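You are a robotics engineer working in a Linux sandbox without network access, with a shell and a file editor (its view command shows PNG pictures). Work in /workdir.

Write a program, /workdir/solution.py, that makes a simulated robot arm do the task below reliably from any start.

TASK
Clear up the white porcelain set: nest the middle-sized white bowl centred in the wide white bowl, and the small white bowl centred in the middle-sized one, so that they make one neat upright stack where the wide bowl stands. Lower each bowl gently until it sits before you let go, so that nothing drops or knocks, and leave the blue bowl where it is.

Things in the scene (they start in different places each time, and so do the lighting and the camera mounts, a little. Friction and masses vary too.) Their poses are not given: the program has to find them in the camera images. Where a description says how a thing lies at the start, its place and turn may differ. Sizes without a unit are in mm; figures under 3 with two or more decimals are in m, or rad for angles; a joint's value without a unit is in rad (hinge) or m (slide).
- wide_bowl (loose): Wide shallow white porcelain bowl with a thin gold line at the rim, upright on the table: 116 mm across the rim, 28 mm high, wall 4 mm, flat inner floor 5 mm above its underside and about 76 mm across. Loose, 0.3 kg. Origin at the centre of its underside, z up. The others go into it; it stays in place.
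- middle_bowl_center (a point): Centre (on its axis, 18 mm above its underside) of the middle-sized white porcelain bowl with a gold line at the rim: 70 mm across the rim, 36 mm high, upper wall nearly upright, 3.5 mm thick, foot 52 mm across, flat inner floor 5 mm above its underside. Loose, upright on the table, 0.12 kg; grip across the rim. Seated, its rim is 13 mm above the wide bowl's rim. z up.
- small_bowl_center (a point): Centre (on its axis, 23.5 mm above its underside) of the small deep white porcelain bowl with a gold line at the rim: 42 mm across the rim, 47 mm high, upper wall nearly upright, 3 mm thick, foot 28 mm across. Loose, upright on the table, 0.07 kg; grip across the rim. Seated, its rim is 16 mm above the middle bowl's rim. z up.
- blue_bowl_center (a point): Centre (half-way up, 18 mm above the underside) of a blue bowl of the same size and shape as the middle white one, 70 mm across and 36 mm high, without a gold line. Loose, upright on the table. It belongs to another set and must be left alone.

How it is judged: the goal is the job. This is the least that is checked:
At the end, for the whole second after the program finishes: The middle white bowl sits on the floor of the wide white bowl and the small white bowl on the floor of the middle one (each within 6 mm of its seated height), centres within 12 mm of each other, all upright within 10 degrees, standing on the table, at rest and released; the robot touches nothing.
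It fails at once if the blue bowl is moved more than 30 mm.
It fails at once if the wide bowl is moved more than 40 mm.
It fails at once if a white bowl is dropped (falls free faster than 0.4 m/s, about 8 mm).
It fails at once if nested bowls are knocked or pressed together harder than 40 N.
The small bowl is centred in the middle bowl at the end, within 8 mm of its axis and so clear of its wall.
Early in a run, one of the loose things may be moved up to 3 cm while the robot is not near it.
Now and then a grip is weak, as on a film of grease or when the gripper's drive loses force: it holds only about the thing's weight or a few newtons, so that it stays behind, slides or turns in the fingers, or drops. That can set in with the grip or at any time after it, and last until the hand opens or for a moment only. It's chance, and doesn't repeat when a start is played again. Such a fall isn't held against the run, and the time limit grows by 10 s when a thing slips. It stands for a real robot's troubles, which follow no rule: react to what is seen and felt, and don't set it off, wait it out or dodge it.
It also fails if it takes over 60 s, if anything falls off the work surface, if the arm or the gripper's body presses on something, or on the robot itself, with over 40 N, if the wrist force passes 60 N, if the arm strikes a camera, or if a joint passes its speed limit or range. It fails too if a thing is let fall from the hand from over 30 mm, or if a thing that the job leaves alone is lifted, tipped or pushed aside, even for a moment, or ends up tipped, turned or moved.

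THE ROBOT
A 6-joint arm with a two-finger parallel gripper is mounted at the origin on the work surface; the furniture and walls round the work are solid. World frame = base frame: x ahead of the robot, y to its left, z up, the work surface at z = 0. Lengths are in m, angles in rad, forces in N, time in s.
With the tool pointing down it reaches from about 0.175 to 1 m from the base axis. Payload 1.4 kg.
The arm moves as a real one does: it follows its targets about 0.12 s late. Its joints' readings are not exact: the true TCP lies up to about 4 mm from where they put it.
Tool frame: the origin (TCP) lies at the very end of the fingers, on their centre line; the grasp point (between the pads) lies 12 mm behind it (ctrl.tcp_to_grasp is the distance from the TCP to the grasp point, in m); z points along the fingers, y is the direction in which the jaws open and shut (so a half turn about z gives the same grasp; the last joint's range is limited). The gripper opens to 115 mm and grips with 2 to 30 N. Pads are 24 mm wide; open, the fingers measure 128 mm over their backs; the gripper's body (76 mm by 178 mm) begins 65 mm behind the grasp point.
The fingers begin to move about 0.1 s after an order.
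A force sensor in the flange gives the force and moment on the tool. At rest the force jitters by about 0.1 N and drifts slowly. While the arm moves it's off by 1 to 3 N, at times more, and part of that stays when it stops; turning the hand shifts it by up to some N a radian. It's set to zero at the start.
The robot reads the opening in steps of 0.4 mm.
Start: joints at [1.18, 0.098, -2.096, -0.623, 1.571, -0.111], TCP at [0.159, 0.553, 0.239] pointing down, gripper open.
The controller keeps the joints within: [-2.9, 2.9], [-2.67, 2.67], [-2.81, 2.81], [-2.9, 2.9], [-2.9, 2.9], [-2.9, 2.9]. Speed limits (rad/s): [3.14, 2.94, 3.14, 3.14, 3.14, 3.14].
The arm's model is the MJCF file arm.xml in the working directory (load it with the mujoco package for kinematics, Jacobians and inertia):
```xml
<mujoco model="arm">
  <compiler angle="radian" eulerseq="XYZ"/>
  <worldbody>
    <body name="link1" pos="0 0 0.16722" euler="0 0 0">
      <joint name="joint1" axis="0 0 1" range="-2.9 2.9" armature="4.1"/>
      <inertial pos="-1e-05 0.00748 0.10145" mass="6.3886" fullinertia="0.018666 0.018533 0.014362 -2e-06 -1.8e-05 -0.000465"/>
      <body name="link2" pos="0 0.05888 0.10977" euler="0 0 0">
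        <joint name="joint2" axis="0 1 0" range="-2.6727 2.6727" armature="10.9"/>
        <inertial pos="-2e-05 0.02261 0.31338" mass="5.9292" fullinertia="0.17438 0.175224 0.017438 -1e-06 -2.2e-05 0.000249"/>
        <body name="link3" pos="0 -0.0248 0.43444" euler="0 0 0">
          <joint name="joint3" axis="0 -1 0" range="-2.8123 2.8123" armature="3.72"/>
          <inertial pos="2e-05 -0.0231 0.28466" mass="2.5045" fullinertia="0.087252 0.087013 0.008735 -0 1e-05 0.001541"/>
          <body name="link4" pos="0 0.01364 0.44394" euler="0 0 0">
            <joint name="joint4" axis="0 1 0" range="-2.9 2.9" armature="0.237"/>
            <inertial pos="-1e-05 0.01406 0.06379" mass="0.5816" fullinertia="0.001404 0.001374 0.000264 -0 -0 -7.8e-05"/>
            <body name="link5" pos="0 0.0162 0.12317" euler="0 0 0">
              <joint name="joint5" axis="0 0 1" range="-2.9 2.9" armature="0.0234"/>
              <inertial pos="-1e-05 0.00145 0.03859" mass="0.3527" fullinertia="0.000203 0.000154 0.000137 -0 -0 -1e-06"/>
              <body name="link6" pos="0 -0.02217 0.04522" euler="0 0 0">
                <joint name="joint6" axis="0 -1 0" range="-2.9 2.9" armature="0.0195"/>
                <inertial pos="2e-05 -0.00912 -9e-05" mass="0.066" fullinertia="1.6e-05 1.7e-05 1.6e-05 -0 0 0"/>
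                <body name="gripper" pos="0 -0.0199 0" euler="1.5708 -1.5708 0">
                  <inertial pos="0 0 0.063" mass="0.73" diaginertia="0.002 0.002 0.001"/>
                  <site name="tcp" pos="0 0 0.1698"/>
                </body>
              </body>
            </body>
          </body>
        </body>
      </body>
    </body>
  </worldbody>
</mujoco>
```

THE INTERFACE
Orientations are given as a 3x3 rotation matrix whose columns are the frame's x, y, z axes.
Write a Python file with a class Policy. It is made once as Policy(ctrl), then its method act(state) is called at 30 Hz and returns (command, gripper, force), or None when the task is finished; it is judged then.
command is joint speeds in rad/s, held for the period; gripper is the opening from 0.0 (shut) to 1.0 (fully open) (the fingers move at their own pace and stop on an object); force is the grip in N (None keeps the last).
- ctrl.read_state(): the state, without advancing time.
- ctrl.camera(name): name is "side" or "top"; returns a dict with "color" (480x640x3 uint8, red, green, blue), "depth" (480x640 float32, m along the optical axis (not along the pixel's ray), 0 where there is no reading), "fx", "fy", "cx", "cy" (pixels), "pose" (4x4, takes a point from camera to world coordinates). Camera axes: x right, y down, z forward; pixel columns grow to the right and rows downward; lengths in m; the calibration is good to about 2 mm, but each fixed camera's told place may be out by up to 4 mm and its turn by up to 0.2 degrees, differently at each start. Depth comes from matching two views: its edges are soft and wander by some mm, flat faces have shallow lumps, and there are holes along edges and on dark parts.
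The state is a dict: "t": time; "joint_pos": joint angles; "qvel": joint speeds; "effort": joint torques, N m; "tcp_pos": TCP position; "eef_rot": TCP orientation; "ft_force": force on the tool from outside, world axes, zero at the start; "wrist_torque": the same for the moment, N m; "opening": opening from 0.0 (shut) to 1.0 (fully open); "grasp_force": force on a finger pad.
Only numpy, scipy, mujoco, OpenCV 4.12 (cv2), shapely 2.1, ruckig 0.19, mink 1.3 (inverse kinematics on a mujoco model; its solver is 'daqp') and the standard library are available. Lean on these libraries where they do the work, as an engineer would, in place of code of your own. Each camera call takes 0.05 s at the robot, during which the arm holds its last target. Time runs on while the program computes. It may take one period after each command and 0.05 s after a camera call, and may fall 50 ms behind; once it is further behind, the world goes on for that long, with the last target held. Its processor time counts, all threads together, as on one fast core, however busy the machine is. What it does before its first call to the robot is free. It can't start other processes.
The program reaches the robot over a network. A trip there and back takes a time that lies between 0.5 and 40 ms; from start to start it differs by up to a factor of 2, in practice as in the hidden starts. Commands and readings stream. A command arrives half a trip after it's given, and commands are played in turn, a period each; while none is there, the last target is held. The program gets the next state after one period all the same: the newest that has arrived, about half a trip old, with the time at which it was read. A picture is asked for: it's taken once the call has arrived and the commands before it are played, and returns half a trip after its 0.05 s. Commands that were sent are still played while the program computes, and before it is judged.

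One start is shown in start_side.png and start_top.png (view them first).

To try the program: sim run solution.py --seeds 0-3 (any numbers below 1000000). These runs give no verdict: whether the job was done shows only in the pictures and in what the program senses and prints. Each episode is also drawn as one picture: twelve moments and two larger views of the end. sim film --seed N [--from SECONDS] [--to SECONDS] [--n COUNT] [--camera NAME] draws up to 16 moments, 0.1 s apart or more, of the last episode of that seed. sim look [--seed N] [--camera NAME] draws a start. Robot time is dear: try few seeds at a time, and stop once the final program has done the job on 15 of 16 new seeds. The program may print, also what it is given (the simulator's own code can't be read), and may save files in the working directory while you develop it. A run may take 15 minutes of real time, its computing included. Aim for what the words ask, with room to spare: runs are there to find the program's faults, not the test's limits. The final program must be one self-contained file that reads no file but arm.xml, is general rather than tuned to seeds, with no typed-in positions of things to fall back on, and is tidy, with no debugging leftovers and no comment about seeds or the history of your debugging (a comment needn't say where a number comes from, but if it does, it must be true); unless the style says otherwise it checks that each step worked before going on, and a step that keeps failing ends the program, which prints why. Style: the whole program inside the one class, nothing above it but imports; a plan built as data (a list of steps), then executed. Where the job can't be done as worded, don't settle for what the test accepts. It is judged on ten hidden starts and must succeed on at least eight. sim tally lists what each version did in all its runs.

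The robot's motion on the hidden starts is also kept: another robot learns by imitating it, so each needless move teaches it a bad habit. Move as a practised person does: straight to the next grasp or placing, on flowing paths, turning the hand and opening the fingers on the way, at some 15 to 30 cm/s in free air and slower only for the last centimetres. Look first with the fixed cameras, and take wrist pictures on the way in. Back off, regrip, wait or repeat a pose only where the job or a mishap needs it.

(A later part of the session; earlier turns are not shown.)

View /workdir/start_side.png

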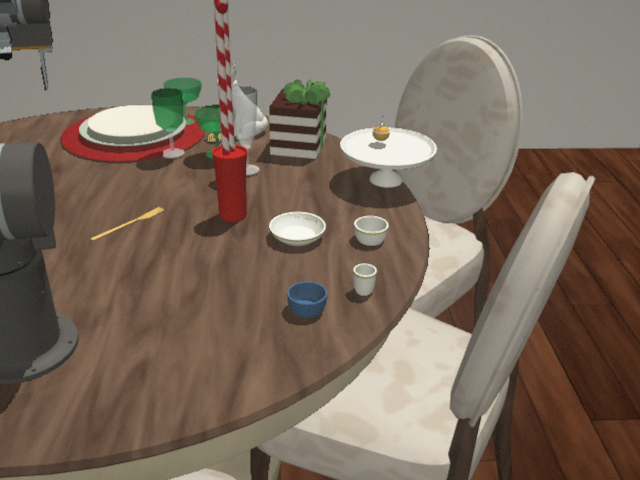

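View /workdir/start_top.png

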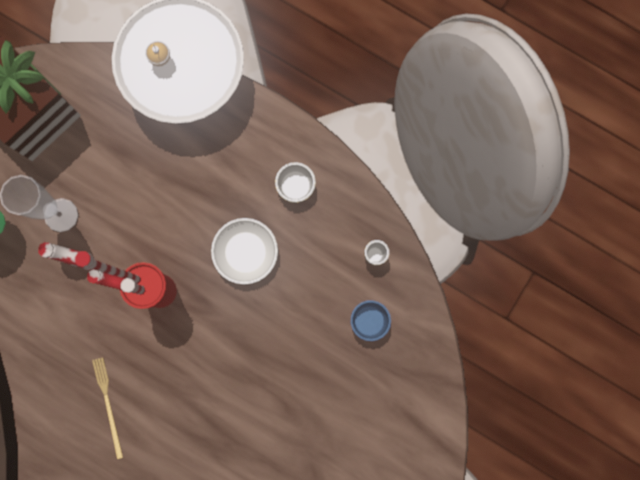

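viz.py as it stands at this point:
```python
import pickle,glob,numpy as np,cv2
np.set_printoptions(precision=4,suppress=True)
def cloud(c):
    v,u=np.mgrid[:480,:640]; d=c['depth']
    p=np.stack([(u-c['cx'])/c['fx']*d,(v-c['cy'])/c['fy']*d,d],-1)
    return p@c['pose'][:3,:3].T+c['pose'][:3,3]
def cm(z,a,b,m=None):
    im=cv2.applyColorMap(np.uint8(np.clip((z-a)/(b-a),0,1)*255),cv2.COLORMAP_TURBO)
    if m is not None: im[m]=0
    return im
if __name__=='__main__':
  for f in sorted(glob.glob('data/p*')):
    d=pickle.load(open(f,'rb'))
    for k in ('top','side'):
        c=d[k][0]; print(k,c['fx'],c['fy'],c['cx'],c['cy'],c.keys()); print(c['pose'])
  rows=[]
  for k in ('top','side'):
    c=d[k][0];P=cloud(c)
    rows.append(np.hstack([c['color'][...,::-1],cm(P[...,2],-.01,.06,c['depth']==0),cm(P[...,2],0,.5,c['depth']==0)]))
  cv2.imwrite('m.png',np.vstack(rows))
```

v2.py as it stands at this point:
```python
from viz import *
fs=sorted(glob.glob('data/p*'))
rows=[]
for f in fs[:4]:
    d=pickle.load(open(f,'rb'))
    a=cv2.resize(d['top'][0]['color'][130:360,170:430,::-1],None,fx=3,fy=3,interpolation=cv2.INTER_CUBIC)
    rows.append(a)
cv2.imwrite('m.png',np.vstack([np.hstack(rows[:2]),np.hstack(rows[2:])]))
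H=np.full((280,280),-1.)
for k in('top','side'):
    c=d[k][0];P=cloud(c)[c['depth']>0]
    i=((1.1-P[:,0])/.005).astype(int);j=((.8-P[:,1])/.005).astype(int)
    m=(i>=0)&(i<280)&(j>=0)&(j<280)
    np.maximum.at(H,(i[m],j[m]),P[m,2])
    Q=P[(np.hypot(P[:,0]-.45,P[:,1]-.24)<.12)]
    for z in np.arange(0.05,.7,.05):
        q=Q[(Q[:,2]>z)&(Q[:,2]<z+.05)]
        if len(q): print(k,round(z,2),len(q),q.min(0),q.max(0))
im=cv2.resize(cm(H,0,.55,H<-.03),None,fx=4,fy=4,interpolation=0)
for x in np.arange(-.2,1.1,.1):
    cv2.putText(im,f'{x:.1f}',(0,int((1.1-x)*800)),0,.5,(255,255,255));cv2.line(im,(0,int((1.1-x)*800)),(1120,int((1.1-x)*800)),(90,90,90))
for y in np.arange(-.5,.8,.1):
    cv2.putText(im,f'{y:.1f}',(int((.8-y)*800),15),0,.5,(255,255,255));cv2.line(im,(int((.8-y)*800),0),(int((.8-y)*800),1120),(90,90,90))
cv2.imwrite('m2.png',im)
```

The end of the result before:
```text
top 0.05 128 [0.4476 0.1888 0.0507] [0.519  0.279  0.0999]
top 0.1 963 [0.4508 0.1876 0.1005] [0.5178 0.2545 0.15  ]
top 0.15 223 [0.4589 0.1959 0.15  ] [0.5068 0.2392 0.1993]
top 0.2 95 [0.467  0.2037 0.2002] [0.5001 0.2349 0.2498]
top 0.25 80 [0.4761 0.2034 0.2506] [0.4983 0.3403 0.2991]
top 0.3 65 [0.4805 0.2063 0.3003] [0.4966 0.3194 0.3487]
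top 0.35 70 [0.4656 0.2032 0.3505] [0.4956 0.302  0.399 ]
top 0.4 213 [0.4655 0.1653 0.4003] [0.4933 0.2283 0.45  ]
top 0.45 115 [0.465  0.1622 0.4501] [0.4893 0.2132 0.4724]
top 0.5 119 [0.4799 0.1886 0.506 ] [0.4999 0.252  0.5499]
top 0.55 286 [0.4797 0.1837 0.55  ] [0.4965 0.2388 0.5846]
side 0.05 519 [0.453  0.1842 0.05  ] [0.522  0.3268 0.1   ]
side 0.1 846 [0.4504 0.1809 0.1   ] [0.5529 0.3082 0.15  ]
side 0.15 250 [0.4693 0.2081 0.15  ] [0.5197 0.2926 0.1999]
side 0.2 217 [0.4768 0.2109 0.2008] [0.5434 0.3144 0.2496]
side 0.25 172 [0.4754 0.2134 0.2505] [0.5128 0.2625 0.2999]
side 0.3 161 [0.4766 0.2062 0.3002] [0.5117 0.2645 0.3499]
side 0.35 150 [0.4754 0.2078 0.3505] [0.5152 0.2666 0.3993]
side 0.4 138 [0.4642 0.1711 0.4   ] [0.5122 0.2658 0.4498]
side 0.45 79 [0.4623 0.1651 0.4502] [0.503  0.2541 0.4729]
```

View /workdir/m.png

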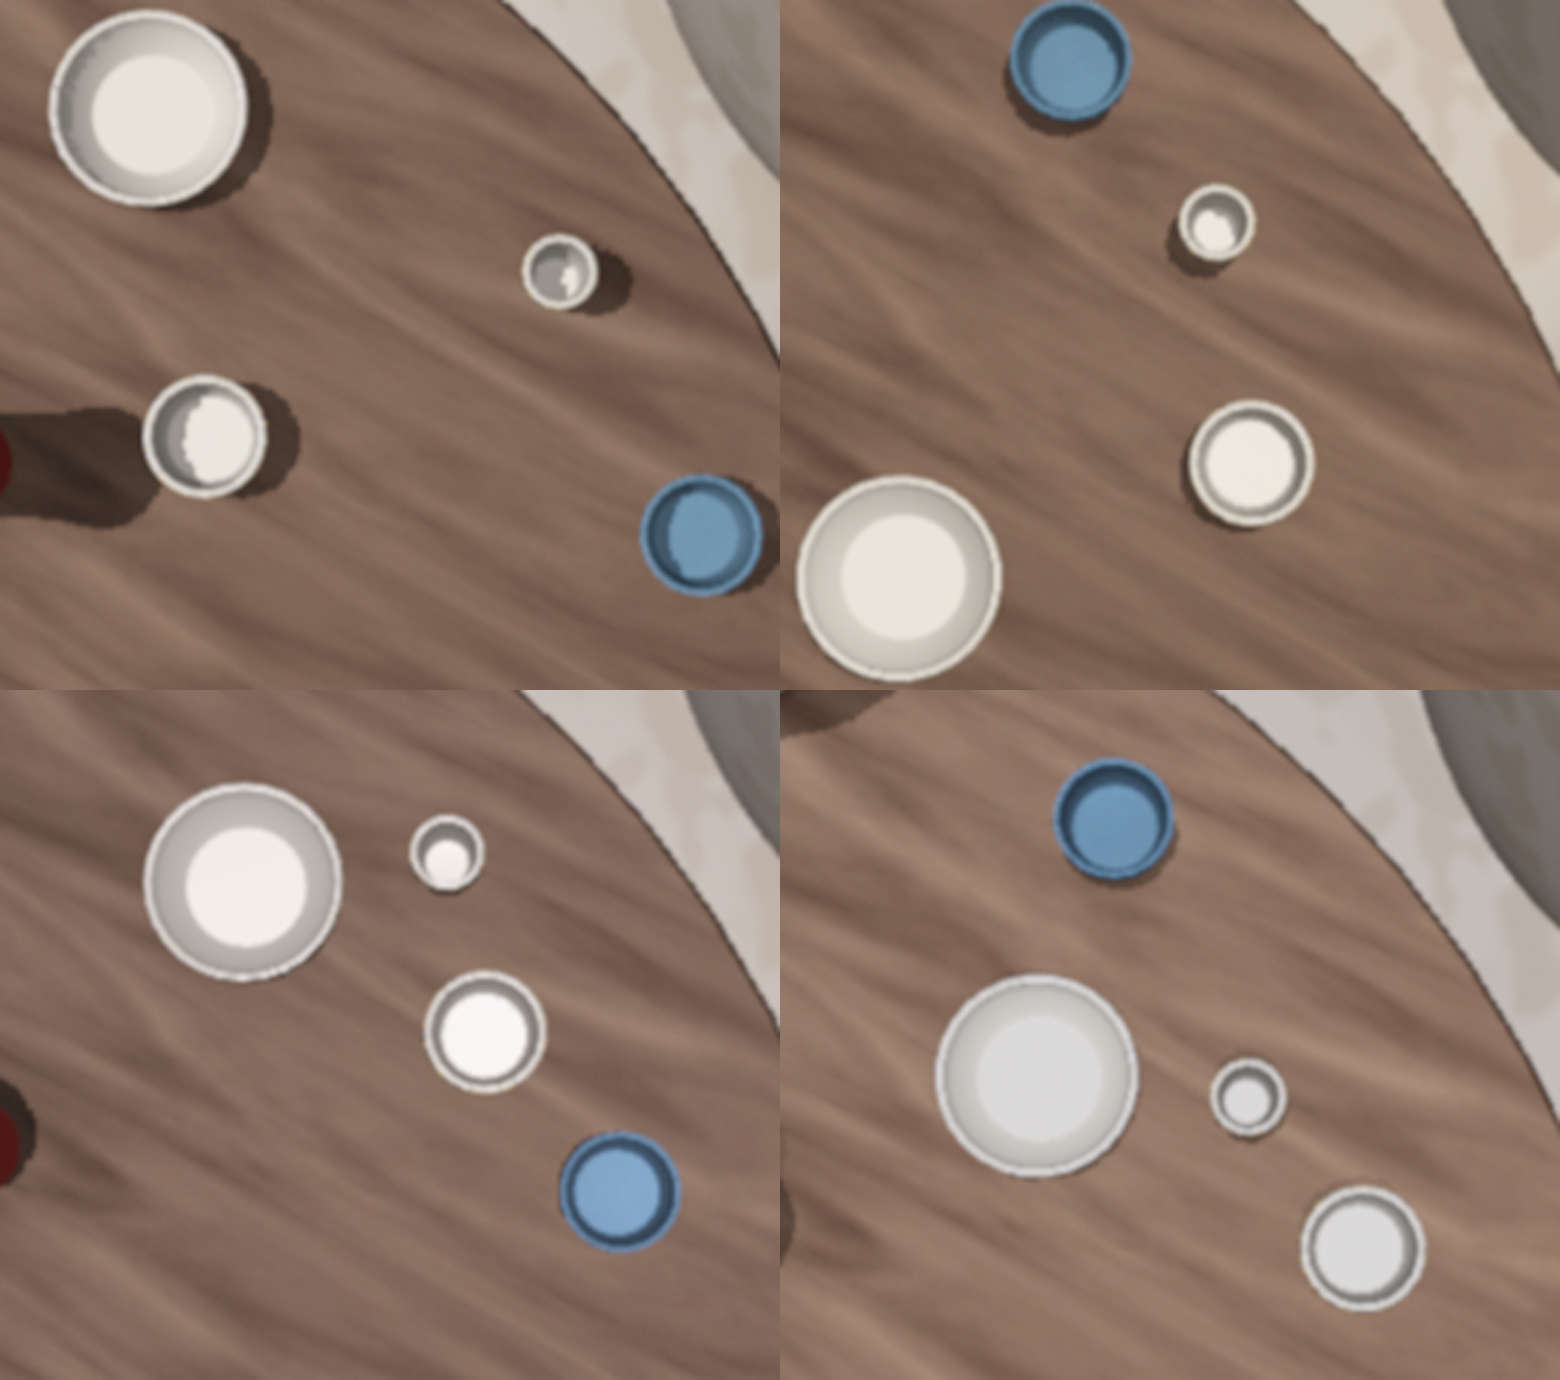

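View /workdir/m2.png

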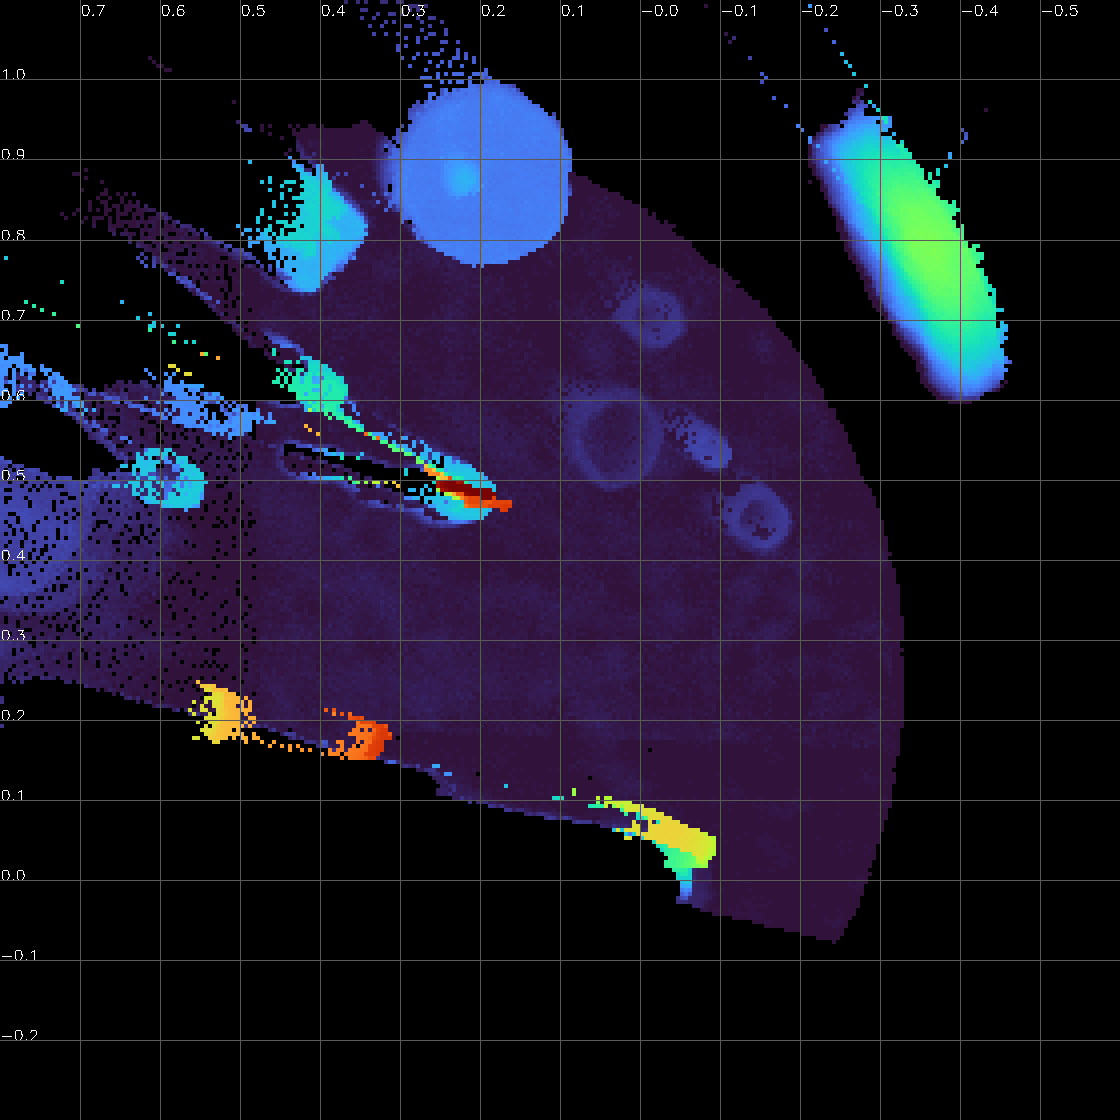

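```bash
cd /workdir; cat > v2.py <<'E'
from viz import *
fs=sorted(glob.glob('data/p*'))
rows=[]
for f in fs[:4]:
    d=pickle.load(open(f,'rb'))
    a=cv2.resize(d['side'][0]['color'][170:330,180:410,::-1],None,fx=4,fy=4,interpolation=cv2.INTER_CUBIC)
    rows.append(a)
cv2.imwrite('m.png',np.vstack([np.hstack(rows[:2]),np.hstack(rows[2:])]))
cv2.imwrite('m2.png',cv2.resize(d['side'][0]['color'][0:110,0:80,::-1],None,fx=7,fy=7,interpolation=cv2.INTER_CUBIC))
E
python v2.py
```

View /workdir/m.png

View /workdir/m2.png

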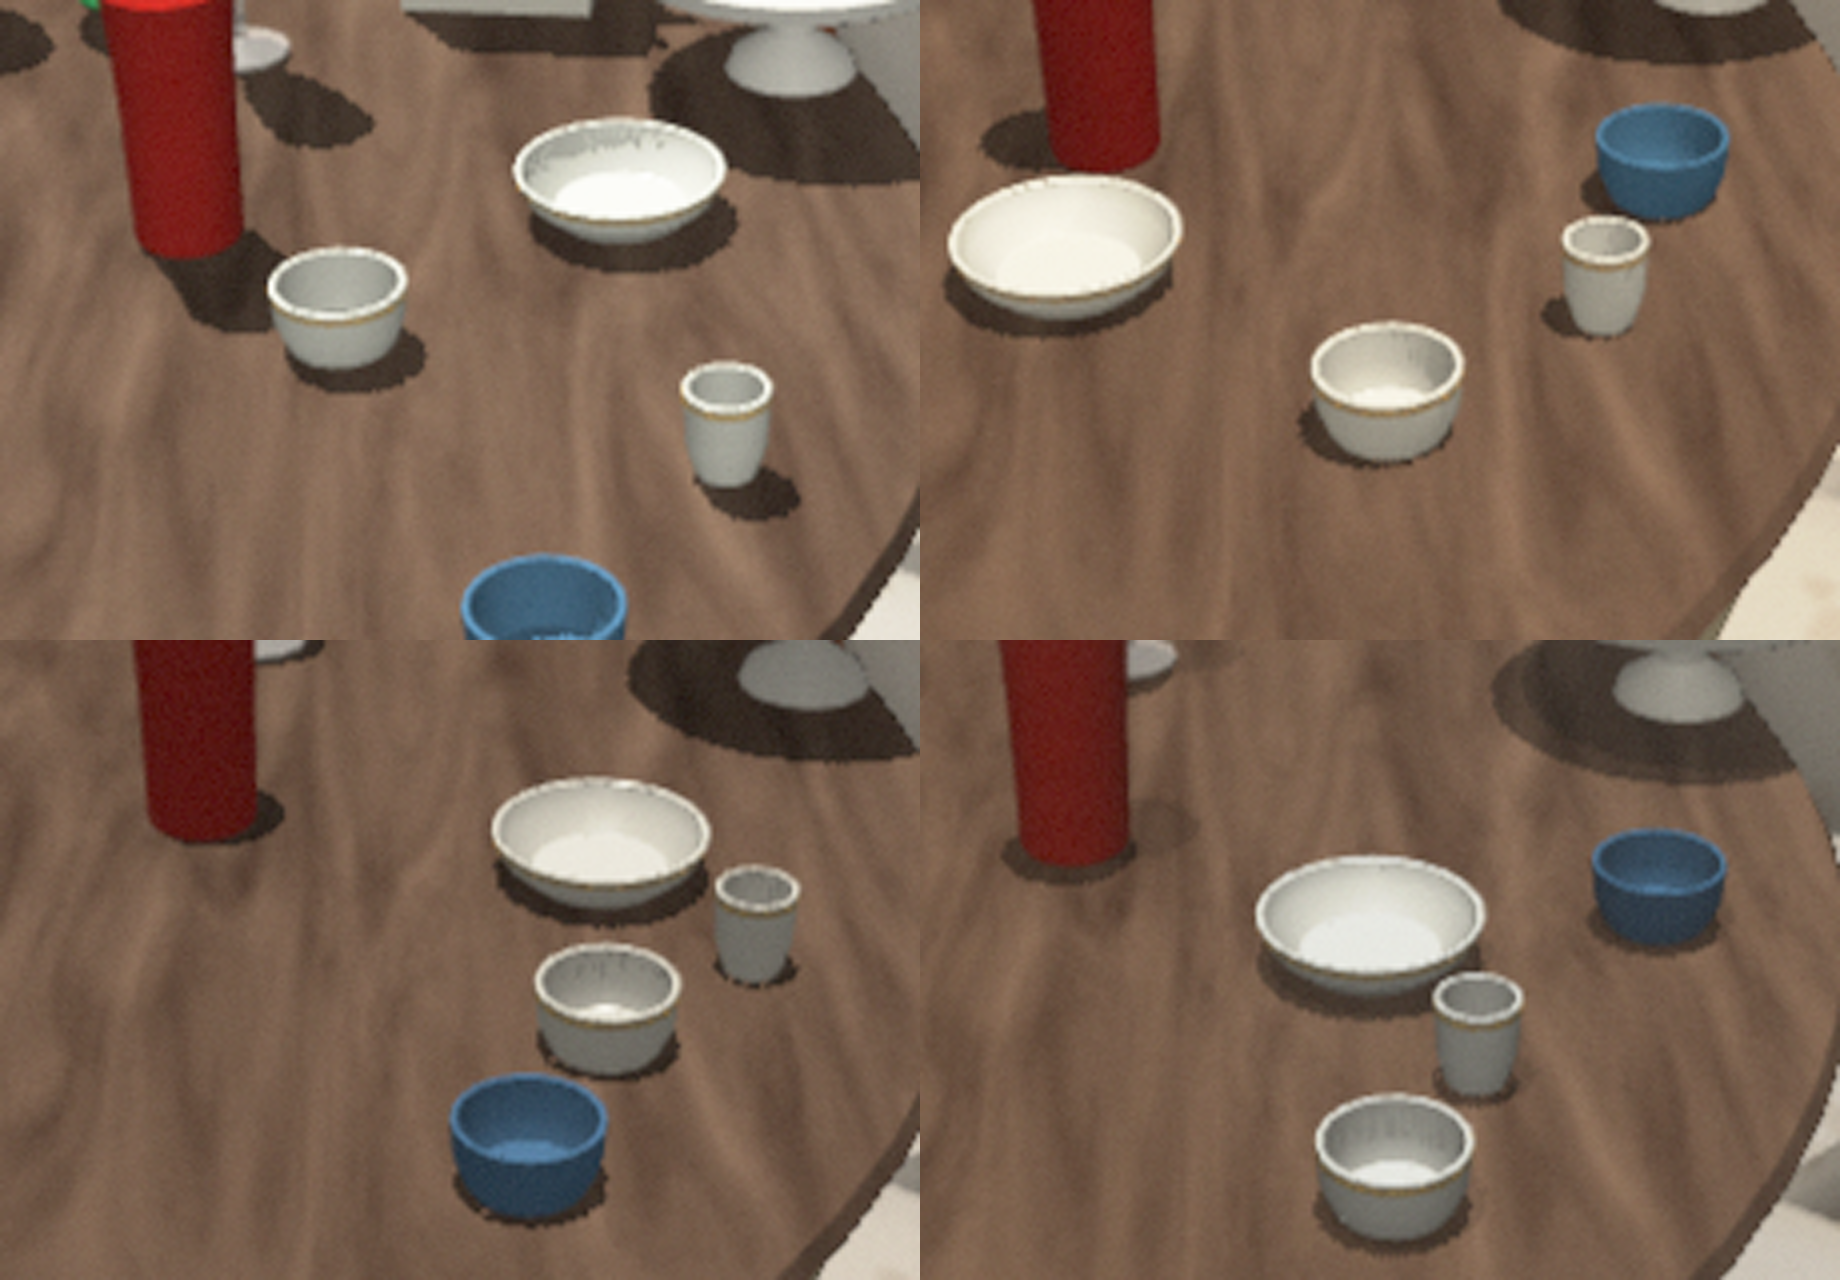

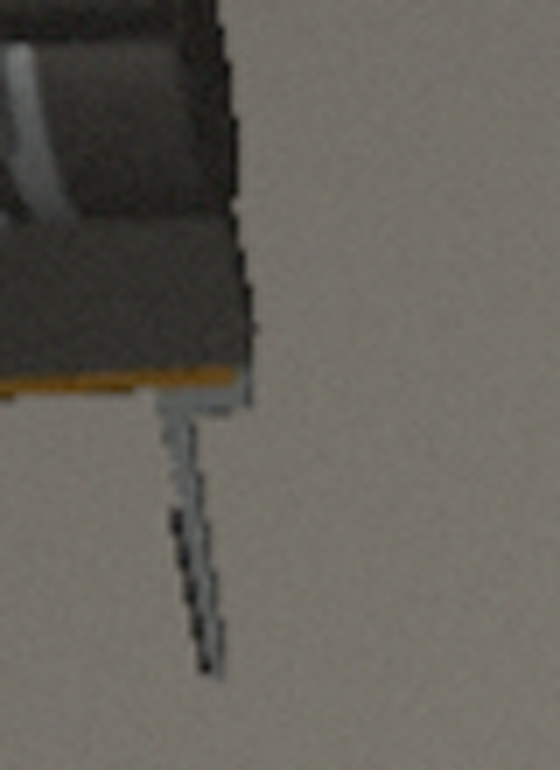

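```bash
cd /workdir; cat > solution.py <<'E'
import cv2
import mink
import mujoco
import numpy as np
from scipy.interpolate import BSpline
from scipy.spatial.transform import Rotation


class Policy:
    """Nests the middle and the small white bowl in the wide one.

    Bowls are found by their bright rims. Positions are kept as the top camera sees them; the
    side camera, which can look in under the hand, is tied to it at the first look. The plan is
    a list of steps. Each step is a generator of commands and raises RuntimeError if its check
    fails, whereupon the scene is looked at again and a new plan is made.
    """

    DT = 1 / 30
    UP = np.array([0.0, 0.0, 1.0])

    BOWLS = {
        "wide": dict(radius=0.058, height=0.028, wall=0.004),
        "middle": dict(radius=0.035, height=0.036, wall=0.0035),
        "small": dict(radius=0.021, height=0.047, wall=0.003),
        "blue": dict(radius=0.035, height=0.036, wall=0.0035),
    }
    NESTING = [("middle", "wide"), ("small", "middle")]
    FLOOR = 0.005               # inner floor of a bowl above its underside

    STROKE = 0.115
    PAD_HALF_WIDTH = 0.012
    FINGER_THICKNESS = 0.0065
    BODY_HALF_SIZE = (0.038, 0.089)
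    BODY_ABOVE_TCP = 0.077
    GRIP_DEPTH = 0.012          # fingertips below the rim
    GRIP_FORCE = 10.0
    APPROACH_GAP = 0.013        # between pad and rim, on each side
    RELEASE_GAP = 0.006

    TRAVEL_SPEED = 0.29
    CARRY_SPEED = 0.22
    TOUCH_SPEED = 0.012
    ACCELERATION = 0.8
    TURN_SPEED = 1.5
    TOUCH_FORCE = 2.0
    BUMP_FORCE = 12.0

    RIM_SCORE = 0.45            # least score at which a rim counts as seen
    MAX_TRIES = 4

    def __init__(self, ctrl):
        self.ctrl = ctrl
        model = mujoco.MjModel.from_xml_path("arm.xml")
        self.arm = mink.Configuration(model)
        self.tcp_task = mink.FrameTask("tcp", "site", position_cost=1.0, orientation_cost=0.3)
        self.limits = [mink.ConfigurationLimit(model),
                       mink.VelocityLimit(model, {f"joint{i}": 2.2 for i in range(1, 7)})]

        self.state = ctrl.read_state()
        self.arm.update(self.state["joint_pos"])
        self.pos = np.array(self.state["tcp_pos"])      # commanded TCP pose and velocity
        self.yaw = np.arctan2(self.state["eef_rot"][1, 0], self.state["eef_rot"][0, 0])
        self.vel = np.zeros(3)
        self.gap = self.STROKE                          # commanded jaw opening

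        self.rim = {}           # bowl -> centre of its rim
        self.side_shift = {}    # bowl -> top camera's position minus side camera's
        self.decor = None       # tops of the tall things on the table
        self.hand_error = np.zeros(3)   # where the hand is seen minus where it is sent
        self.hold = None        # rim centre of the held bowl minus the commanded TCP
        self.place_yaw = None
        self.commands = self._execute()

    def act(self, state):
        self.state = state
        return next(self.commands, None)

    # ------------------------------------------------------------------ plan

    def _plan(self, nesting):
        steps = []
        for bowl, base in nesting:
            steps += [(self._reach, bowl, base), (self._grip, bowl, base),
                      (self._set_down, bowl, base), (self._release, bowl, base)]
        return steps + [(self._withdraw,), (self._check_stack,)]

    def _execute(self):
        plan = [(self._survey,)] + self._plan(self.NESTING)
        while plan:
            step, *args = plan.pop(0)
            try:
                yield from step(*args)
            except RuntimeError as trouble:
                print(f"{step.__name__}{args}: {trouble}")
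                return

    # ------------------------------------------------------------------ steps

    def _survey(self):
        """First look: the four bowls in both cameras, and whatever the hand must avoid."""
        top, side = self._picture("top"), self._picture("side")
        cloud = self._cloud(top)
        spots = self._bowl_coloured(top, cloud)
        for name, bowl in self.BOWLS.items():
            free = spots["blue" if name == "blue" else "white"]
            for other, rim in self.rim.items():
                free = free[np.linalg.norm(free - rim[:2], axis=1) > self.BOWLS[other]["radius"]]
            rim = self._find_rim(top, name, np.c_[free, np.full(len(free), bowl["height"])])
            if rim is None:
                raise RuntimeError(f"the {name} bowl is not in sight")
            self.rim[name] = rim
            seen = self._find_rim(side, name, self._around(rim, 0.02))
            if seen is not None:
                self.side_shift[name] = rim - seen
        if not self.side_shift:
            raise RuntimeError("the side camera sees no bowl")
        usual = np.median(list(self.side_shift.values()), axis=0)
        for name in self.BOWLS:
            if np.linalg.norm(self.side_shift.setdefault(name, usual) - usual) > 0.005:
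                self.side_shift[name] = usual
        self.decor = self._tall_things(cloud)
        yield self._command()

    def _reach(self, name, base):
        """Bring the open fingers down round the rim, with a last look on the way in."""
        self._choose_yaws(name, base)
        clear_z = self.pos[2] + self.GRIP_DEPTH + 0.015 if self.gap < self.STROKE else 0.0
        gap = 2 * (self.BOWLS[name]["radius"] + self.APPROACH_GAP)
        for pose in self._reach_path(name, gap):
            if self.pos[2] > clear_z:
                self.gap = gap
            yield self._command(*pose)
            if self.gap == gap and np.linalg.norm(self.pos - self._grasp_point(name)) < 0.085:
                break
        self._track(self._picture("side"), self.BOWLS, 0.036)
        self._choose_yaws(name, base)
        for pose in self._reach_path(name, gap):
            yield self._command(*pose)

    def _grip(self, name, base):
        """Close on the rim, and see how far the fingers have shifted the bowl."""
        width = 2 * self.BOWLS[name]["radius"]
        yield from self._wait(0.1)
        self.gap = 0.0
        for _ in range(45):
            yield self._command()
            if self.state["grasp_force"] > 0.6 * self.GRIP_FORCE:
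                break
        if abs(self._opening() - width) > 0.004:
            raise RuntimeError(f"the fingers closed to {1000 * self._opening():.0f} mm")
        side = self._picture("side")
        before = self.rim[name]
        self._track(side, [name], 0.014)
        self._track(side, [base], 0.036)
        jaws = self._tool_frame(self.yaw)[:, 1]
        self.hand_error = self.hand_error + jaws * (jaws @ (self.rim[name] - before))
        self.hold = before - self.pos + jaws * (jaws @ (self.rim[name] - before))

    def _set_down(self, name, base):
        """Carry the bowl over its base and lower it until it is felt to sit."""
        width = 2 * self.BOWLS[name]["radius"]
        seat = self._seat(name, base)
        goal = seat - self.hold
        forces = []
        for pose in self._carry_path(name, base, goal):
            yield self._command(*pose)
            if self._opening() < width - 0.005:
                raise RuntimeError("the bowl slipped out")
            forces.append(self.state["ft_force"][2])
            low = self.state["tcp_pos"][2] - goal[2] < 0.014 and self.vel[2] < 0
            if low and forces[-1] - np.median(forces[-8:-2]) > self.TOUCH_FORCE:
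                break
        self.rim[name] = seat
        yield self._command(np.r_[self.pos[:2], self.state["tcp_pos"][2]], self.yaw)

    def _release(self, name, base):
        self.gap = 2 * (self.BOWLS[name]["radius"] + self.RELEASE_GAP)
        for _ in range(30):
            yield self._command()
            if self._opening() > self.gap - self.RELEASE_GAP:
                return
        raise RuntimeError("the fingers did not open")

    def _withdraw(self):
        curve = self._spline([self.pos, self.pos + 0.07 * self.UP])
        for pose in self._timed(curve, self.yaw, self.CARRY_SPEED):
            yield self._command(*pose)

    def _check_stack(self):
        self._track(self._picture("side"), self.BOWLS, 0.02)
        yield self._command()

    # ------------------------------------------------------------------ geometry

    def _seat(self, name, base):
        """Rim centre of a bowl that sits centred in its base."""
        rise = self.FLOOR + self.BOWLS[name]["height"] - self.BOWLS[base]["height"]
        return self.rim[base] + rise * self.UP

    def _grasp_point(self, name):
        return self.rim[name] - self.GRIP_DEPTH * self.UP - self.hand_error

    def _opening(self):
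        return self.state["opening"] * self.STROKE

    @staticmethod
    def _tool_frame(yaw):
        return Rotation.from_euler("xz", [np.pi, yaw]).as_matrix()

    def _rim_points(self, names):
        turn = np.linspace(0, 2 * np.pi, 24, endpoint=False)
        circle = np.c_[np.cos(turn), np.sin(turn), 0 * turn]
        return np.vstack([self.rim[n] + self.BOWLS[n]["radius"] * circle for n in names])

    @staticmethod
    def _box_clearance(tops, centres, yaws, half_size):
        """Distance from upright boxes, given by their undersides, to columns with these tops."""
        dx, dy, dz = np.moveaxis(tops[None] - centres[:, None], 2, 0)
        cos, sin = np.cos(yaws)[:, None], np.sin(yaws)[:, None]
        outside = np.maximum([abs(cos * dx + sin * dy) - half_size[0],
                              abs(cos * dy - sin * dx) - half_size[1], -dz], 0)
        return np.sqrt((outside ** 2).sum(axis=0).min(axis=1, initial=1.0))

    def _crowding(self, points, yaws, gap, bowls):
        """For each hand pose, by how much it falls short of the room it should have."""
        low, high = points[:, :2].min(axis=0) - 0.16, points[:, :2].max(axis=0) + 0.16
        decor = self.decor[((self.decor[:, :2] > low) & (self.decor[:, :2] < high)).all(axis=1)]
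        fingers = (self.PAD_HALF_WIDTH, gap / 2 + self.FINGER_THICKNESS)
        body = self._box_clearance(decor, points + self.BODY_ABOVE_TCP * self.UP, yaws,
                                   self.BODY_HALF_SIZE)
        tips = self._box_clearance(np.vstack([decor, self._rim_points(bowls)]), points, yaws, fingers)
        return np.maximum(0.055 - body, 0) + np.maximum(0.025 - tips, 0)

    def _choose_yaws(self, name, base):
        """Hand directions for picking and placing: roomy at both ends, with little turning."""
        pick = self._grasp_point(name)
        place = self._seat(name, base) - self.GRIP_DEPTH * self.UP
        gap = 2 * (self.BOWLS[name]["radius"] + self.APPROACH_GAP)
        swing = np.arctan2(pick[1], pick[0]) - np.arctan2(self.pos[1], self.pos[0])
        turns = np.radians(np.arange(-90, 91, 7.5))
        turns = turns[abs(self.arm.q[5] - turns) < 2.4]
        yaws = self.yaw + swing + turns
        others = [n for n in self.BOWLS if n != name]
        at_pick = self._crowding(np.tile(pick, (len(yaws), 1)), yaws, gap, others)
        at_place = self._crowding(np.tile(place, (len(yaws), 1)), yaws, gap,
                                  [n for n in others if n != base])
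        cost = ((at_pick + 0.003 * abs(turns))[:, None] + at_place[None]
                + 0.015 * abs(yaws[:, None] - yaws[None]))
        i, j = np.unravel_index(cost.argmin(), cost.shape)
        self.pick_yaw, self.place_yaw = yaws[i], yaws[j]

    # ------------------------------------------------------------------ paths

    @staticmethod
    def _spline(controls, count=160):
        """Points, evenly spaced, on a smooth curve that rounds the corners of a polygon."""
        degree = min(2, len(controls) - 1)
        knots = np.r_[[0] * degree, np.linspace(0, 1, len(controls) - degree + 1), [1] * degree]
        fine = BSpline(knots, np.array(controls), degree)(np.linspace(0, 1, 3 * count))
        along = np.r_[0, np.cumsum(np.linalg.norm(np.diff(fine, axis=0), axis=1))]
        even = np.linspace(0, along[-1], count)
        return np.column_stack([np.interp(even, along, axis) for axis in fine.T])

    @staticmethod
    def _length(curve):
        return np.linalg.norm(np.diff(curve, axis=0), axis=1).sum()

    def _yaws_along(self, curve, yaw):
        """The hand turns smoothly, and has finished before the final descent."""
        share = np.linspace(0, 1, len(curve)) / max(0.5, 1 - 0.04 / self._length(curve))
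        share = np.minimum(share, 1)
        return self.yaw + (yaw - self.yaw) * share ** 2 * (3 - 2 * share)

    def _best_curve(self, head, tail, yaw, crowding):
        """The shortest roomy curve from the head to the tail points, bowed sideways if need be."""
        chord = tail[0] - head[-1]
        sideways = np.cross(chord, self.UP)
        sideways /= np.linalg.norm(sideways) + 1e-9
        best, best_cost = None, np.inf
        for bow in sorted(np.arange(-0.24, 0.241, 0.03), key=abs):
            controls = head + [head[-1] + chord / 2 + bow * sideways] + tail
            curve = self._spline(controls, 30)
            cost = self._length(curve)
            if cost < best_cost:
                shortfall = crowding(curve, self._yaws_along(curve, yaw))
                cost += 10 * shortfall.max() + 30 * shortfall.mean()
            if cost < best_cost:
                best, best_cost = controls, cost
        return self._spline(best)

    def _reach_path(self, name, gap):
        goal = self._grasp_point(name)
        others = [n for n in self.BOWLS if n != name]
        if np.linalg.norm(self.vel) > 0.05:
            controls = [self.pos, self.pos + 0.07 * self.vel, goal + 0.04 * self.UP,
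                        goal + 0.015 * self.UP, goal]
            curve = self._spline(controls)
        else:
            cruise_z = max(goal[2] + 0.08, max(rim[2] for rim in self.rim.values()) + 0.045)
            head = [self.pos]
            if self.pos[2] < cruise_z:
                head += [self.pos + 0.005 * self.UP, np.r_[self.pos[:2], cruise_z]]
            tail = [np.r_[goal[:2], cruise_z], goal + 0.005 * self.UP, goal]
            curve = self._best_curve(head, tail, self.pick_yaw,
                                     lambda p, y: self._crowding(p, y, gap, others))
        left = np.linspace(self._length(curve), 0, len(curve))
        return self._timed(curve, self.pick_yaw, np.minimum(self.TRAVEL_SPEED, 0.04 + 3.5 * left))

    def _carry_path(self, name, base, goal):
        bowl = self.BOWLS[name]
        hang = bowl["height"] - self.GRIP_DEPTH
        others = [n for n in self.BOWLS if n not in (name, base)]
        beside = [n for n in others if n != "wide"]

        def crowding(points, yaws):
            shortfall = self._crowding(points, yaws, 2 * bowl["radius"], beside)
            for other in beside:
                room = (np.linalg.norm(points[:, :2] - self.rim[other][:2], axis=1)
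                        - bowl["radius"] - self.BOWLS[other]["radius"])
                shortfall += np.maximum(0.018 - room, 0)
            return shortfall

        cruise_z = self.rim[base][2] + hang + 0.02
        entry_z = self.rim[base][2] + hang - 0.02
        head = [self.pos, np.r_[self.pos[:2], cruise_z]]
        tail = [np.r_[goal[:2], cruise_z], np.r_[goal[:2], entry_z], goal - 0.004 * self.UP]
        curve = self._best_curve(head, tail, self.place_yaw, crowding)
        left = np.linspace(self._length(curve), 0, len(curve)) - 0.006
        return self._timed(curve, self.place_yaw,
                           np.clip(4.0 * left + self.TOUCH_SPEED, self.TOUCH_SPEED, self.CARRY_SPEED))

    def _timed(self, curve, yaw, speed):
        """One (position, yaw) per period, starting at the present speed and ending at rest."""
        along = np.linspace(0, self._length(curve), len(curve))
        yaws = self._yaws_along(curve, yaw)
        bend = np.linalg.norm(np.gradient(np.gradient(curve, along, axis=0), along, axis=0), axis=1)
        limit = np.minimum(speed, np.sqrt(1.5 * self.ACCELERATION / (bend + 1e-6)))
        limit = np.minimum(limit, self.TURN_SPEED / (abs(np.gradient(yaws, along)) + 1e-6))
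        limit[0], limit[-1] = np.linalg.norm(self.vel), 0.0
        reachable = limit ** 2 + 2 * self.ACCELERATION * abs(along[:, None] - along)
        speeds = np.sqrt(reachable.min(axis=1))
        times = np.r_[0, np.cumsum(2 * np.diff(along) / (speeds[1:] + speeds[:-1]))]
        ticks = np.arange(self.DT, times[-1] + 2 * self.DT, self.DT)
        points = np.column_stack([np.interp(ticks, times, axis) for axis in curve.T])
        return zip(points, np.interp(ticks, times, yaws))

    # ------------------------------------------------------------------ arm

    def _command(self, pos=None, yaw=None):
        """The command that takes the arm's target to this pose in one period."""
        pos, yaw = (self.pos, self.yaw) if pos is None else (pos, yaw)
        self.vel, self.pos, self.yaw = (pos - self.pos) / self.DT, pos, yaw
        rotation = mink.SO3.from_matrix(self._tool_frame(yaw))
        self.tcp_task.set_target(mink.SE3.from_rotation_and_translation(rotation, pos))
        speeds = mink.solve_ik(self.arm, [self.tcp_task], self.DT, "daqp", damping=1e-6,
                               limits=self.limits)
        self.arm.integrate_inplace(speeds, self.DT)
        return speeds, self.gap / self.STROKE, self.GRIP_FORCE

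    def _wait(self, seconds):
        for _ in range(round(seconds / self.DT)):
            yield self._command()

    # ------------------------------------------------------------------ vision

    def _picture(self, camera):
        """A camera's view. Rims stand out from wood and gold best in the blue channel."""
        view = dict(self.ctrl.camera(camera), name=camera)
        view["blue"] = cv2.GaussianBlur(view["color"][..., 2].astype(np.float32), (0, 0), 0.5)
        return view

    @staticmethod
    def _project(view, points):
        local = (points - view["pose"][:3, 3]) @ view["pose"][:3, :3]
        return local[..., :2] / local[..., 2:] * (view["fx"], view["fy"]) + (view["cx"], view["cy"])

    @staticmethod
    def _cloud(view):
        """World points of every second pixel; NaN where there is no depth."""
        v, u = np.mgrid[:view["depth"].shape[0]:2, :view["depth"].shape[1]:2]
        depth = np.where(view["depth"] > 0, view["depth"], np.nan)[::2, ::2]
        rays = np.dstack([(u - view["cx"]) / view["fx"], (v - view["cy"]) / view["fy"], np.ones_like(u)])
        return (rays * depth[..., None]) @ view["pose"][:3, :3].T + view["pose"][:3, 3]

    @staticmethod
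    def _bowl_coloured(view, cloud):
        """Places low on the table that look white, and those that look blue."""
        red, _, blue = np.moveaxis(view["color"][::2, ::2].astype(float), 2, 0)
        warmth = (red - blue) / (red + blue + 1)
        low = (cloud[..., 2] > -0.015) & (cloud[..., 2] < 0.06)
        return {"white": cloud[low & (abs(warmth) < 0.1), :2], "blue": cloud[low & (warmth < -0.1), :2]}

    @staticmethod
    def _tall_things(cloud):
        """The highest point in each 15 mm cell, of whatever stands higher than the bowls."""
        points = cloud[cloud[..., 2] > 0.065]
        points = points[np.argsort(-points[:, 2])]
        cells = np.round(points[:, :2] / 0.015) @ (1000, 1)
        return points[np.unique(cells, return_index=True)[1]]

    @staticmethod
    def _around(centre, reach):
        steps = np.arange(-reach, reach + 1e-6, 0.002)
        offsets = np.stack(np.meshgrid(steps, steps, [0.0]), axis=-1).reshape(-1, 3)
        return centre + offsets[np.linalg.norm(offsets, axis=1) <= reach]

    def _rim_ridge(self, view, name, centres):
        """For rims at these centres: brightness above the outside and above the inside."""
        bowl = self.BOWLS[name]
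        turn = np.linspace(0, 2 * np.pi, 48, endpoint=False)
        ring = (bowl["radius"] - bowl["wall"] / 2) * np.c_[np.cos(turn), np.sin(turn), 0 * turn]
        pixels = self._project(view, centres[:, None] + ring)
        ellipse = pixels[len(pixels) // 2]
        tangent = np.roll(ellipse, -1, axis=0) - np.roll(ellipse, 1, axis=0)
        normal = tangent[:, ::-1] * (1, -1) / np.linalg.norm(tangent, axis=1, keepdims=True)
        normal *= np.sign((normal * (ellipse - ellipse.mean(axis=0))).sum())
        inner, crest, outer = (
            cv2.remap(view["blue"], (pixels + step * normal).astype(np.float32), None, cv2.INTER_LINEAR)
            for step in (-2.0, 0.0, 2.0))
        return (crest - outer) / (crest + 20), (crest - inner) / (crest + 20)

    def _find_rim(self, view, name, centres):
        """The rim centre near the best of these guesses, or None if no rim shows there."""
        if not len(centres):
            return None
        for spread in (0.002, 0.0006, 0.0):
            outside, inside = self._rim_ridge(view, name, centres)
            fit = (np.tanh(outside / 0.5) + np.tanh(inside / 0.3)).mean(axis=1)
            score = np.clip(np.minimum(outside / 0.1, inside / 0.04), 0, 1).mean(axis=1)
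            best = (fit * (score + 0.2)).argmax() if len(centres) > 100 else fit.argmax()
            centre = centres[best]
            centres = centre + self._around(np.zeros(3), 0.008) * spread / 0.008
        self.last_score = score[best]
        return centre if score[best] > self.RIM_SCORE else None

    def _track(self, view, names, reach):
        """Update those of the named bowls that show in this view; returns which did."""
        found = []
        for name in names:
            shift = self.side_shift[name] if view["name"] == "side" else np.zeros(3)
            seen = self._find_rim(view, name, self._around(self.rim[name] - shift, reach))
            if seen is not None:
                self.rim[name] = seen + shift
                found.append(name)
        return found
E
cat > off.py <<'E'
from viz import *
import time
from solution import Policy
class C:
    def __init__(s,d,i): s.d=d;s.i=i
    def read_state(s): return s.d['st']
    def camera(s,k): return s.d[k][s.i]
class P(Policy):
    def _find_rim(s,v,n,c):
        t=time.time();r=super()._find_rim(v,n,c); print(' ',v['name'],n,len(c),r,round(s.last_score,2),round(time.time()-t,4)); return r
if __name__=='__main__':
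 for f in sorted(glob.glob('data/p*')):
  d=pickle.load(open(f,'rb'))
  for i in (0,1):
    p=P(C(d,i)); t=time.time(); next(p._survey()); print(time.time()-t,len(p.decor),{k:v[:2]*1000 for k,v in p.side_shift.items()})
  t=time.time();p._choose_yaws('middle','wide'); path=list(p._reach_path('middle',.096)); print(time.time()-t,len(path)/30,p.yaw,p.pick_yaw,p.place_yaw)
  pts=np.array([a for a,b in path]);y=np.array([b for a,b in path])
  print('clear',p._box_clearance(p.decor,pts+[0,0,.077],y,p.BODY_HALF_SIZE).min())
  for a in path: p._command(*a)
  print(p.arm.q)
E
OMP_NUM_THREADS=1 python off.py
```

```text
  top wide 2725 [0.6949 0.1034 0.028 ] 0.76 0.0426
  side wide 315 [0.6947 0.1125 0.028 ] 0.47 0.0065
  top middle 1910 [0.4997 0.0732 0.036 ] 0.96 0.0234
  side middle 315 [0.4986 0.0802 0.036 ] 1.0 0.0066
  top small 1608 [ 0.5883 -0.1346  0.047 ] 0.98 0.0166
  side small 315 [ 0.5877 -0.1286  0.047 ] 1.0 0.0048
  top blue 308 [ 0.4344 -0.2113  0.036 ] 1.0 0.005
  side blue 315 [ 0.4335 -0.2063  0.036 ] 0.92 0.0055
0.16911959648132324 533 {'wide': array([ 0.15, -9.15]), 'middle': array([ 1.15, -7.  ]), 'small': array([ 0.65, -6.  ]), 'blue': array([ 0.85, -5.  ])}
  top wide 2755 [0.6948 0.1034 0.028 ] 0.77 0.0454
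  side wide 315 [0.6949 0.1126 0.028 ] 0.45 0.0052
  top middle 1953 [0.4996 0.0732 0.036 ] 0.95 0.0226
  side middle 315 [0.4986 0.0802 0.036 ] 1.0 0.0051
  top small 1643 [ 0.5883 -0.1347  0.047 ] 0.97 0.018
  side small 315 [ 0.5878 -0.1286  0.047 ] 1.0 0.0054
  top blue 320 [ 0.4345 -0.2113  0.036 ] 1.0 0.0061
  side blue 315 [ 0.4335 -0.2063  0.036 ] 0.92 0.0058
0.15069031715393066 547 {'wide': array([-0.15, -9.15]), 'middle': array([ 1., -7.]), 'small': array([ 0.5 , -6.15]), 'blue': array([ 1., -5.])}
0.024776697158813477 3.2666666666666666 1.2910006092145685 1.585276139437452 0.7998779760400038
clear 0.0
[ 0.0185  0.488  -2.3592 -1.2764  1.5708 -1.5668]
  top wide 2893 [0.4058 0.1131 0.028 ] 0.99 0.065
  side wide 315 None 0.28 0.0048
  top middle 2007 [ 0.4672 -0.0881  0.036 ] 1.0 0.0222
  side middle 315 [ 0.4707 -0.0981  0.036 ] 0.77 0.0067
  top small 1682 [ 0.6031 -0.071   0.047 ] 0.73 0.024
  side small 315 [ 0.6064 -0.0813  0.047 ] 0.95 0.0072
  top blue 316 [0.7002 0.0104 0.036 ] 0.79 0.0053
  side blue 315 [0.7035 0.     0.036 ] 0.88 0.0067
0.17792439460754395 419 {'middle': array([-3.5, 10. ]), 'small': array([-3.3 , 10.35]), 'blue': array([-3.35, 10.35]), 'wide': array([-3.35, 10.35])}
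  top wide 2869 [0.4059 0.1131 0.028 ] 1.0 0.0374
  side wide 315 None 0.27 0.006
  top middle 1985 [ 0.4671 -0.0882  0.036 ] 1.0 0.0281
  side middle 315 [ 0.4705 -0.0979  0.036 ] 0.76 0.0077
  top small 1661 [ 0.6027 -0.0708  0.047 ] 0.71 0.0213
  side small 315 [ 0.6064 -0.0813  0.047 ] 0.94 0.0059
  top blue 316 [0.6997 0.0101 0.036 ] 0.75 0.0075
  side blue 315 [0.7037 0.0001 0.036 ] 0.87 0.007
0.16109132766723633 416 {'middle': array([-3.35,  9.7 ]), 'small': array([-3.65, 10.5 ]), 'blue': array([-4., 10.]), 'wide': array([-3.65, 10.  ])}
0.015964984893798828 3.3666666666666667 1.2909986028036617 0.7296034148114545 0.7296034148114545
clear 0.07038826127298926
[-0.3215  0.4609 -2.4315 -1.3216  1.5708 -1.0511]
  top wide 2800 [0.6381 0.0506 0.028 ] 1.0 0.0666
  side wide 315 None 0.3 0.0067
  top middle 1965 [ 0.5478 -0.0894  0.036 ] 1.0 0.0251
  side middle 315 [ 0.5473 -0.0908  0.036 ] 0.88 0.0065
  top small 1654 [ 0.651  -0.0687  0.047 ] 0.71 0.0192
  side small 315 [ 0.6497 -0.0707  0.047 ] 1.0 0.0069
  top blue 320 [ 0.4545 -0.166   0.036 ] 1.0 0.0058
  side blue 315 [ 0.4545 -0.166   0.036 ] 0.84 0.0053
0.20367836952209473 540 {'middle': array([0.5 , 1.35]), 'small': array([1.35, 2.  ]), 'blue': array([0., 0.]), 'wide': array([0.5 , 1.35])}
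  top wide 2799 [0.6381 0.0505 0.028 ] 1.0 0.0377
  side wide 315 None 0.3 0.0066
  top middle 1969 [ 0.5479 -0.0893  0.036 ] 1.0 0.0239
  side middle 315 [ 0.547  -0.0908  0.036 ] 0.88 0.0043
  top small 1656 [ 0.651  -0.0687  0.047 ] 0.71 0.0219
  side small 315 [ 0.6497 -0.0707  0.047 ] 1.0 0.0051
  top blue 318 [ 0.4545 -0.1661  0.036 ] 1.0 0.0057
  side blue 315 [ 0.4545 -0.166   0.036 ] 0.85 0.007
0.14103484153747559 549 {'middle': array([0.85, 1.5 ]), 'small': array([1.35, 2.  ]), 'blue': array([ 0.  , -0.15]), 'wide': array([0.85, 1.5 ])}
0.03509521484375 3.7666666666666666 1.2910019351284576 -0.16166818367750846 -0.16166818367750846
clear 0.0
[-0.277   0.5387 -2.2338 -1.2017  1.5708 -0.1154]
  top wide 3030 [0.5521 0.0308 0.028 ] 0.93 0.0378
  side wide 315 None 0.44 0.0069
  top middle 2156 [ 0.448  -0.1508  0.036 ] 1.0 0.0236
  side middle 315 [ 0.4497 -0.1557  0.036 ] 0.83 0.0084
  top small 1830 [ 0.5346 -0.0888  0.047 ] 0.99 0.0227
  side small 315 [ 0.5363 -0.0933  0.047 ] 1.0 0.0063
  top blue 318 [ 0.6981 -0.0173  0.036 ] 0.84 0.0066
  side blue 315 [ 0.6998 -0.0203  0.036 ] 0.96 0.0067
0.16462922096252441 490 {'middle': array([-1.65,  4.85]), 'small': array([-1.65,  4.5 ]), 'blue': array([-1.65,  3.  ]), 'wide': array([-1.65,  4.5 ])}
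  top wide 3000 [0.552  0.0307 0.028 ] 0.92 0.0617
  side wide 315 None 0.44 0.008
  top middle 2126 [ 0.448  -0.1508  0.036 ] 1.0 0.0269
  side middle 315 [ 0.4495 -0.1557  0.036 ] 0.83 0.0074
  top small 1798 [ 0.5346 -0.0887  0.047 ] 0.99 0.0217
  side small 315 [ 0.5363 -0.0934  0.047 ] 1.0 0.0061
  top blue 319 [ 0.6982 -0.0172  0.036 ] 0.84 0.0062
  side blue 315 [ 0.6997 -0.0204  0.036 ] 0.96 0.0063
0.17647218704223633 502 {'middle': array([-1.5 ,  4.85]), 'small': array([-1.7 ,  4.65]), 'blue': array([-1.5 ,  3.15]), 'wide': array([-1.5 ,  4.65])}
0.010782003402709961 3.533333333333333 1.291001668600163 -0.32469601441405826 -0.32469601441405826
clear 0.07014989449812171
[-0.4603  0.4586 -2.438  -1.3258  1.5708 -0.1356]
```

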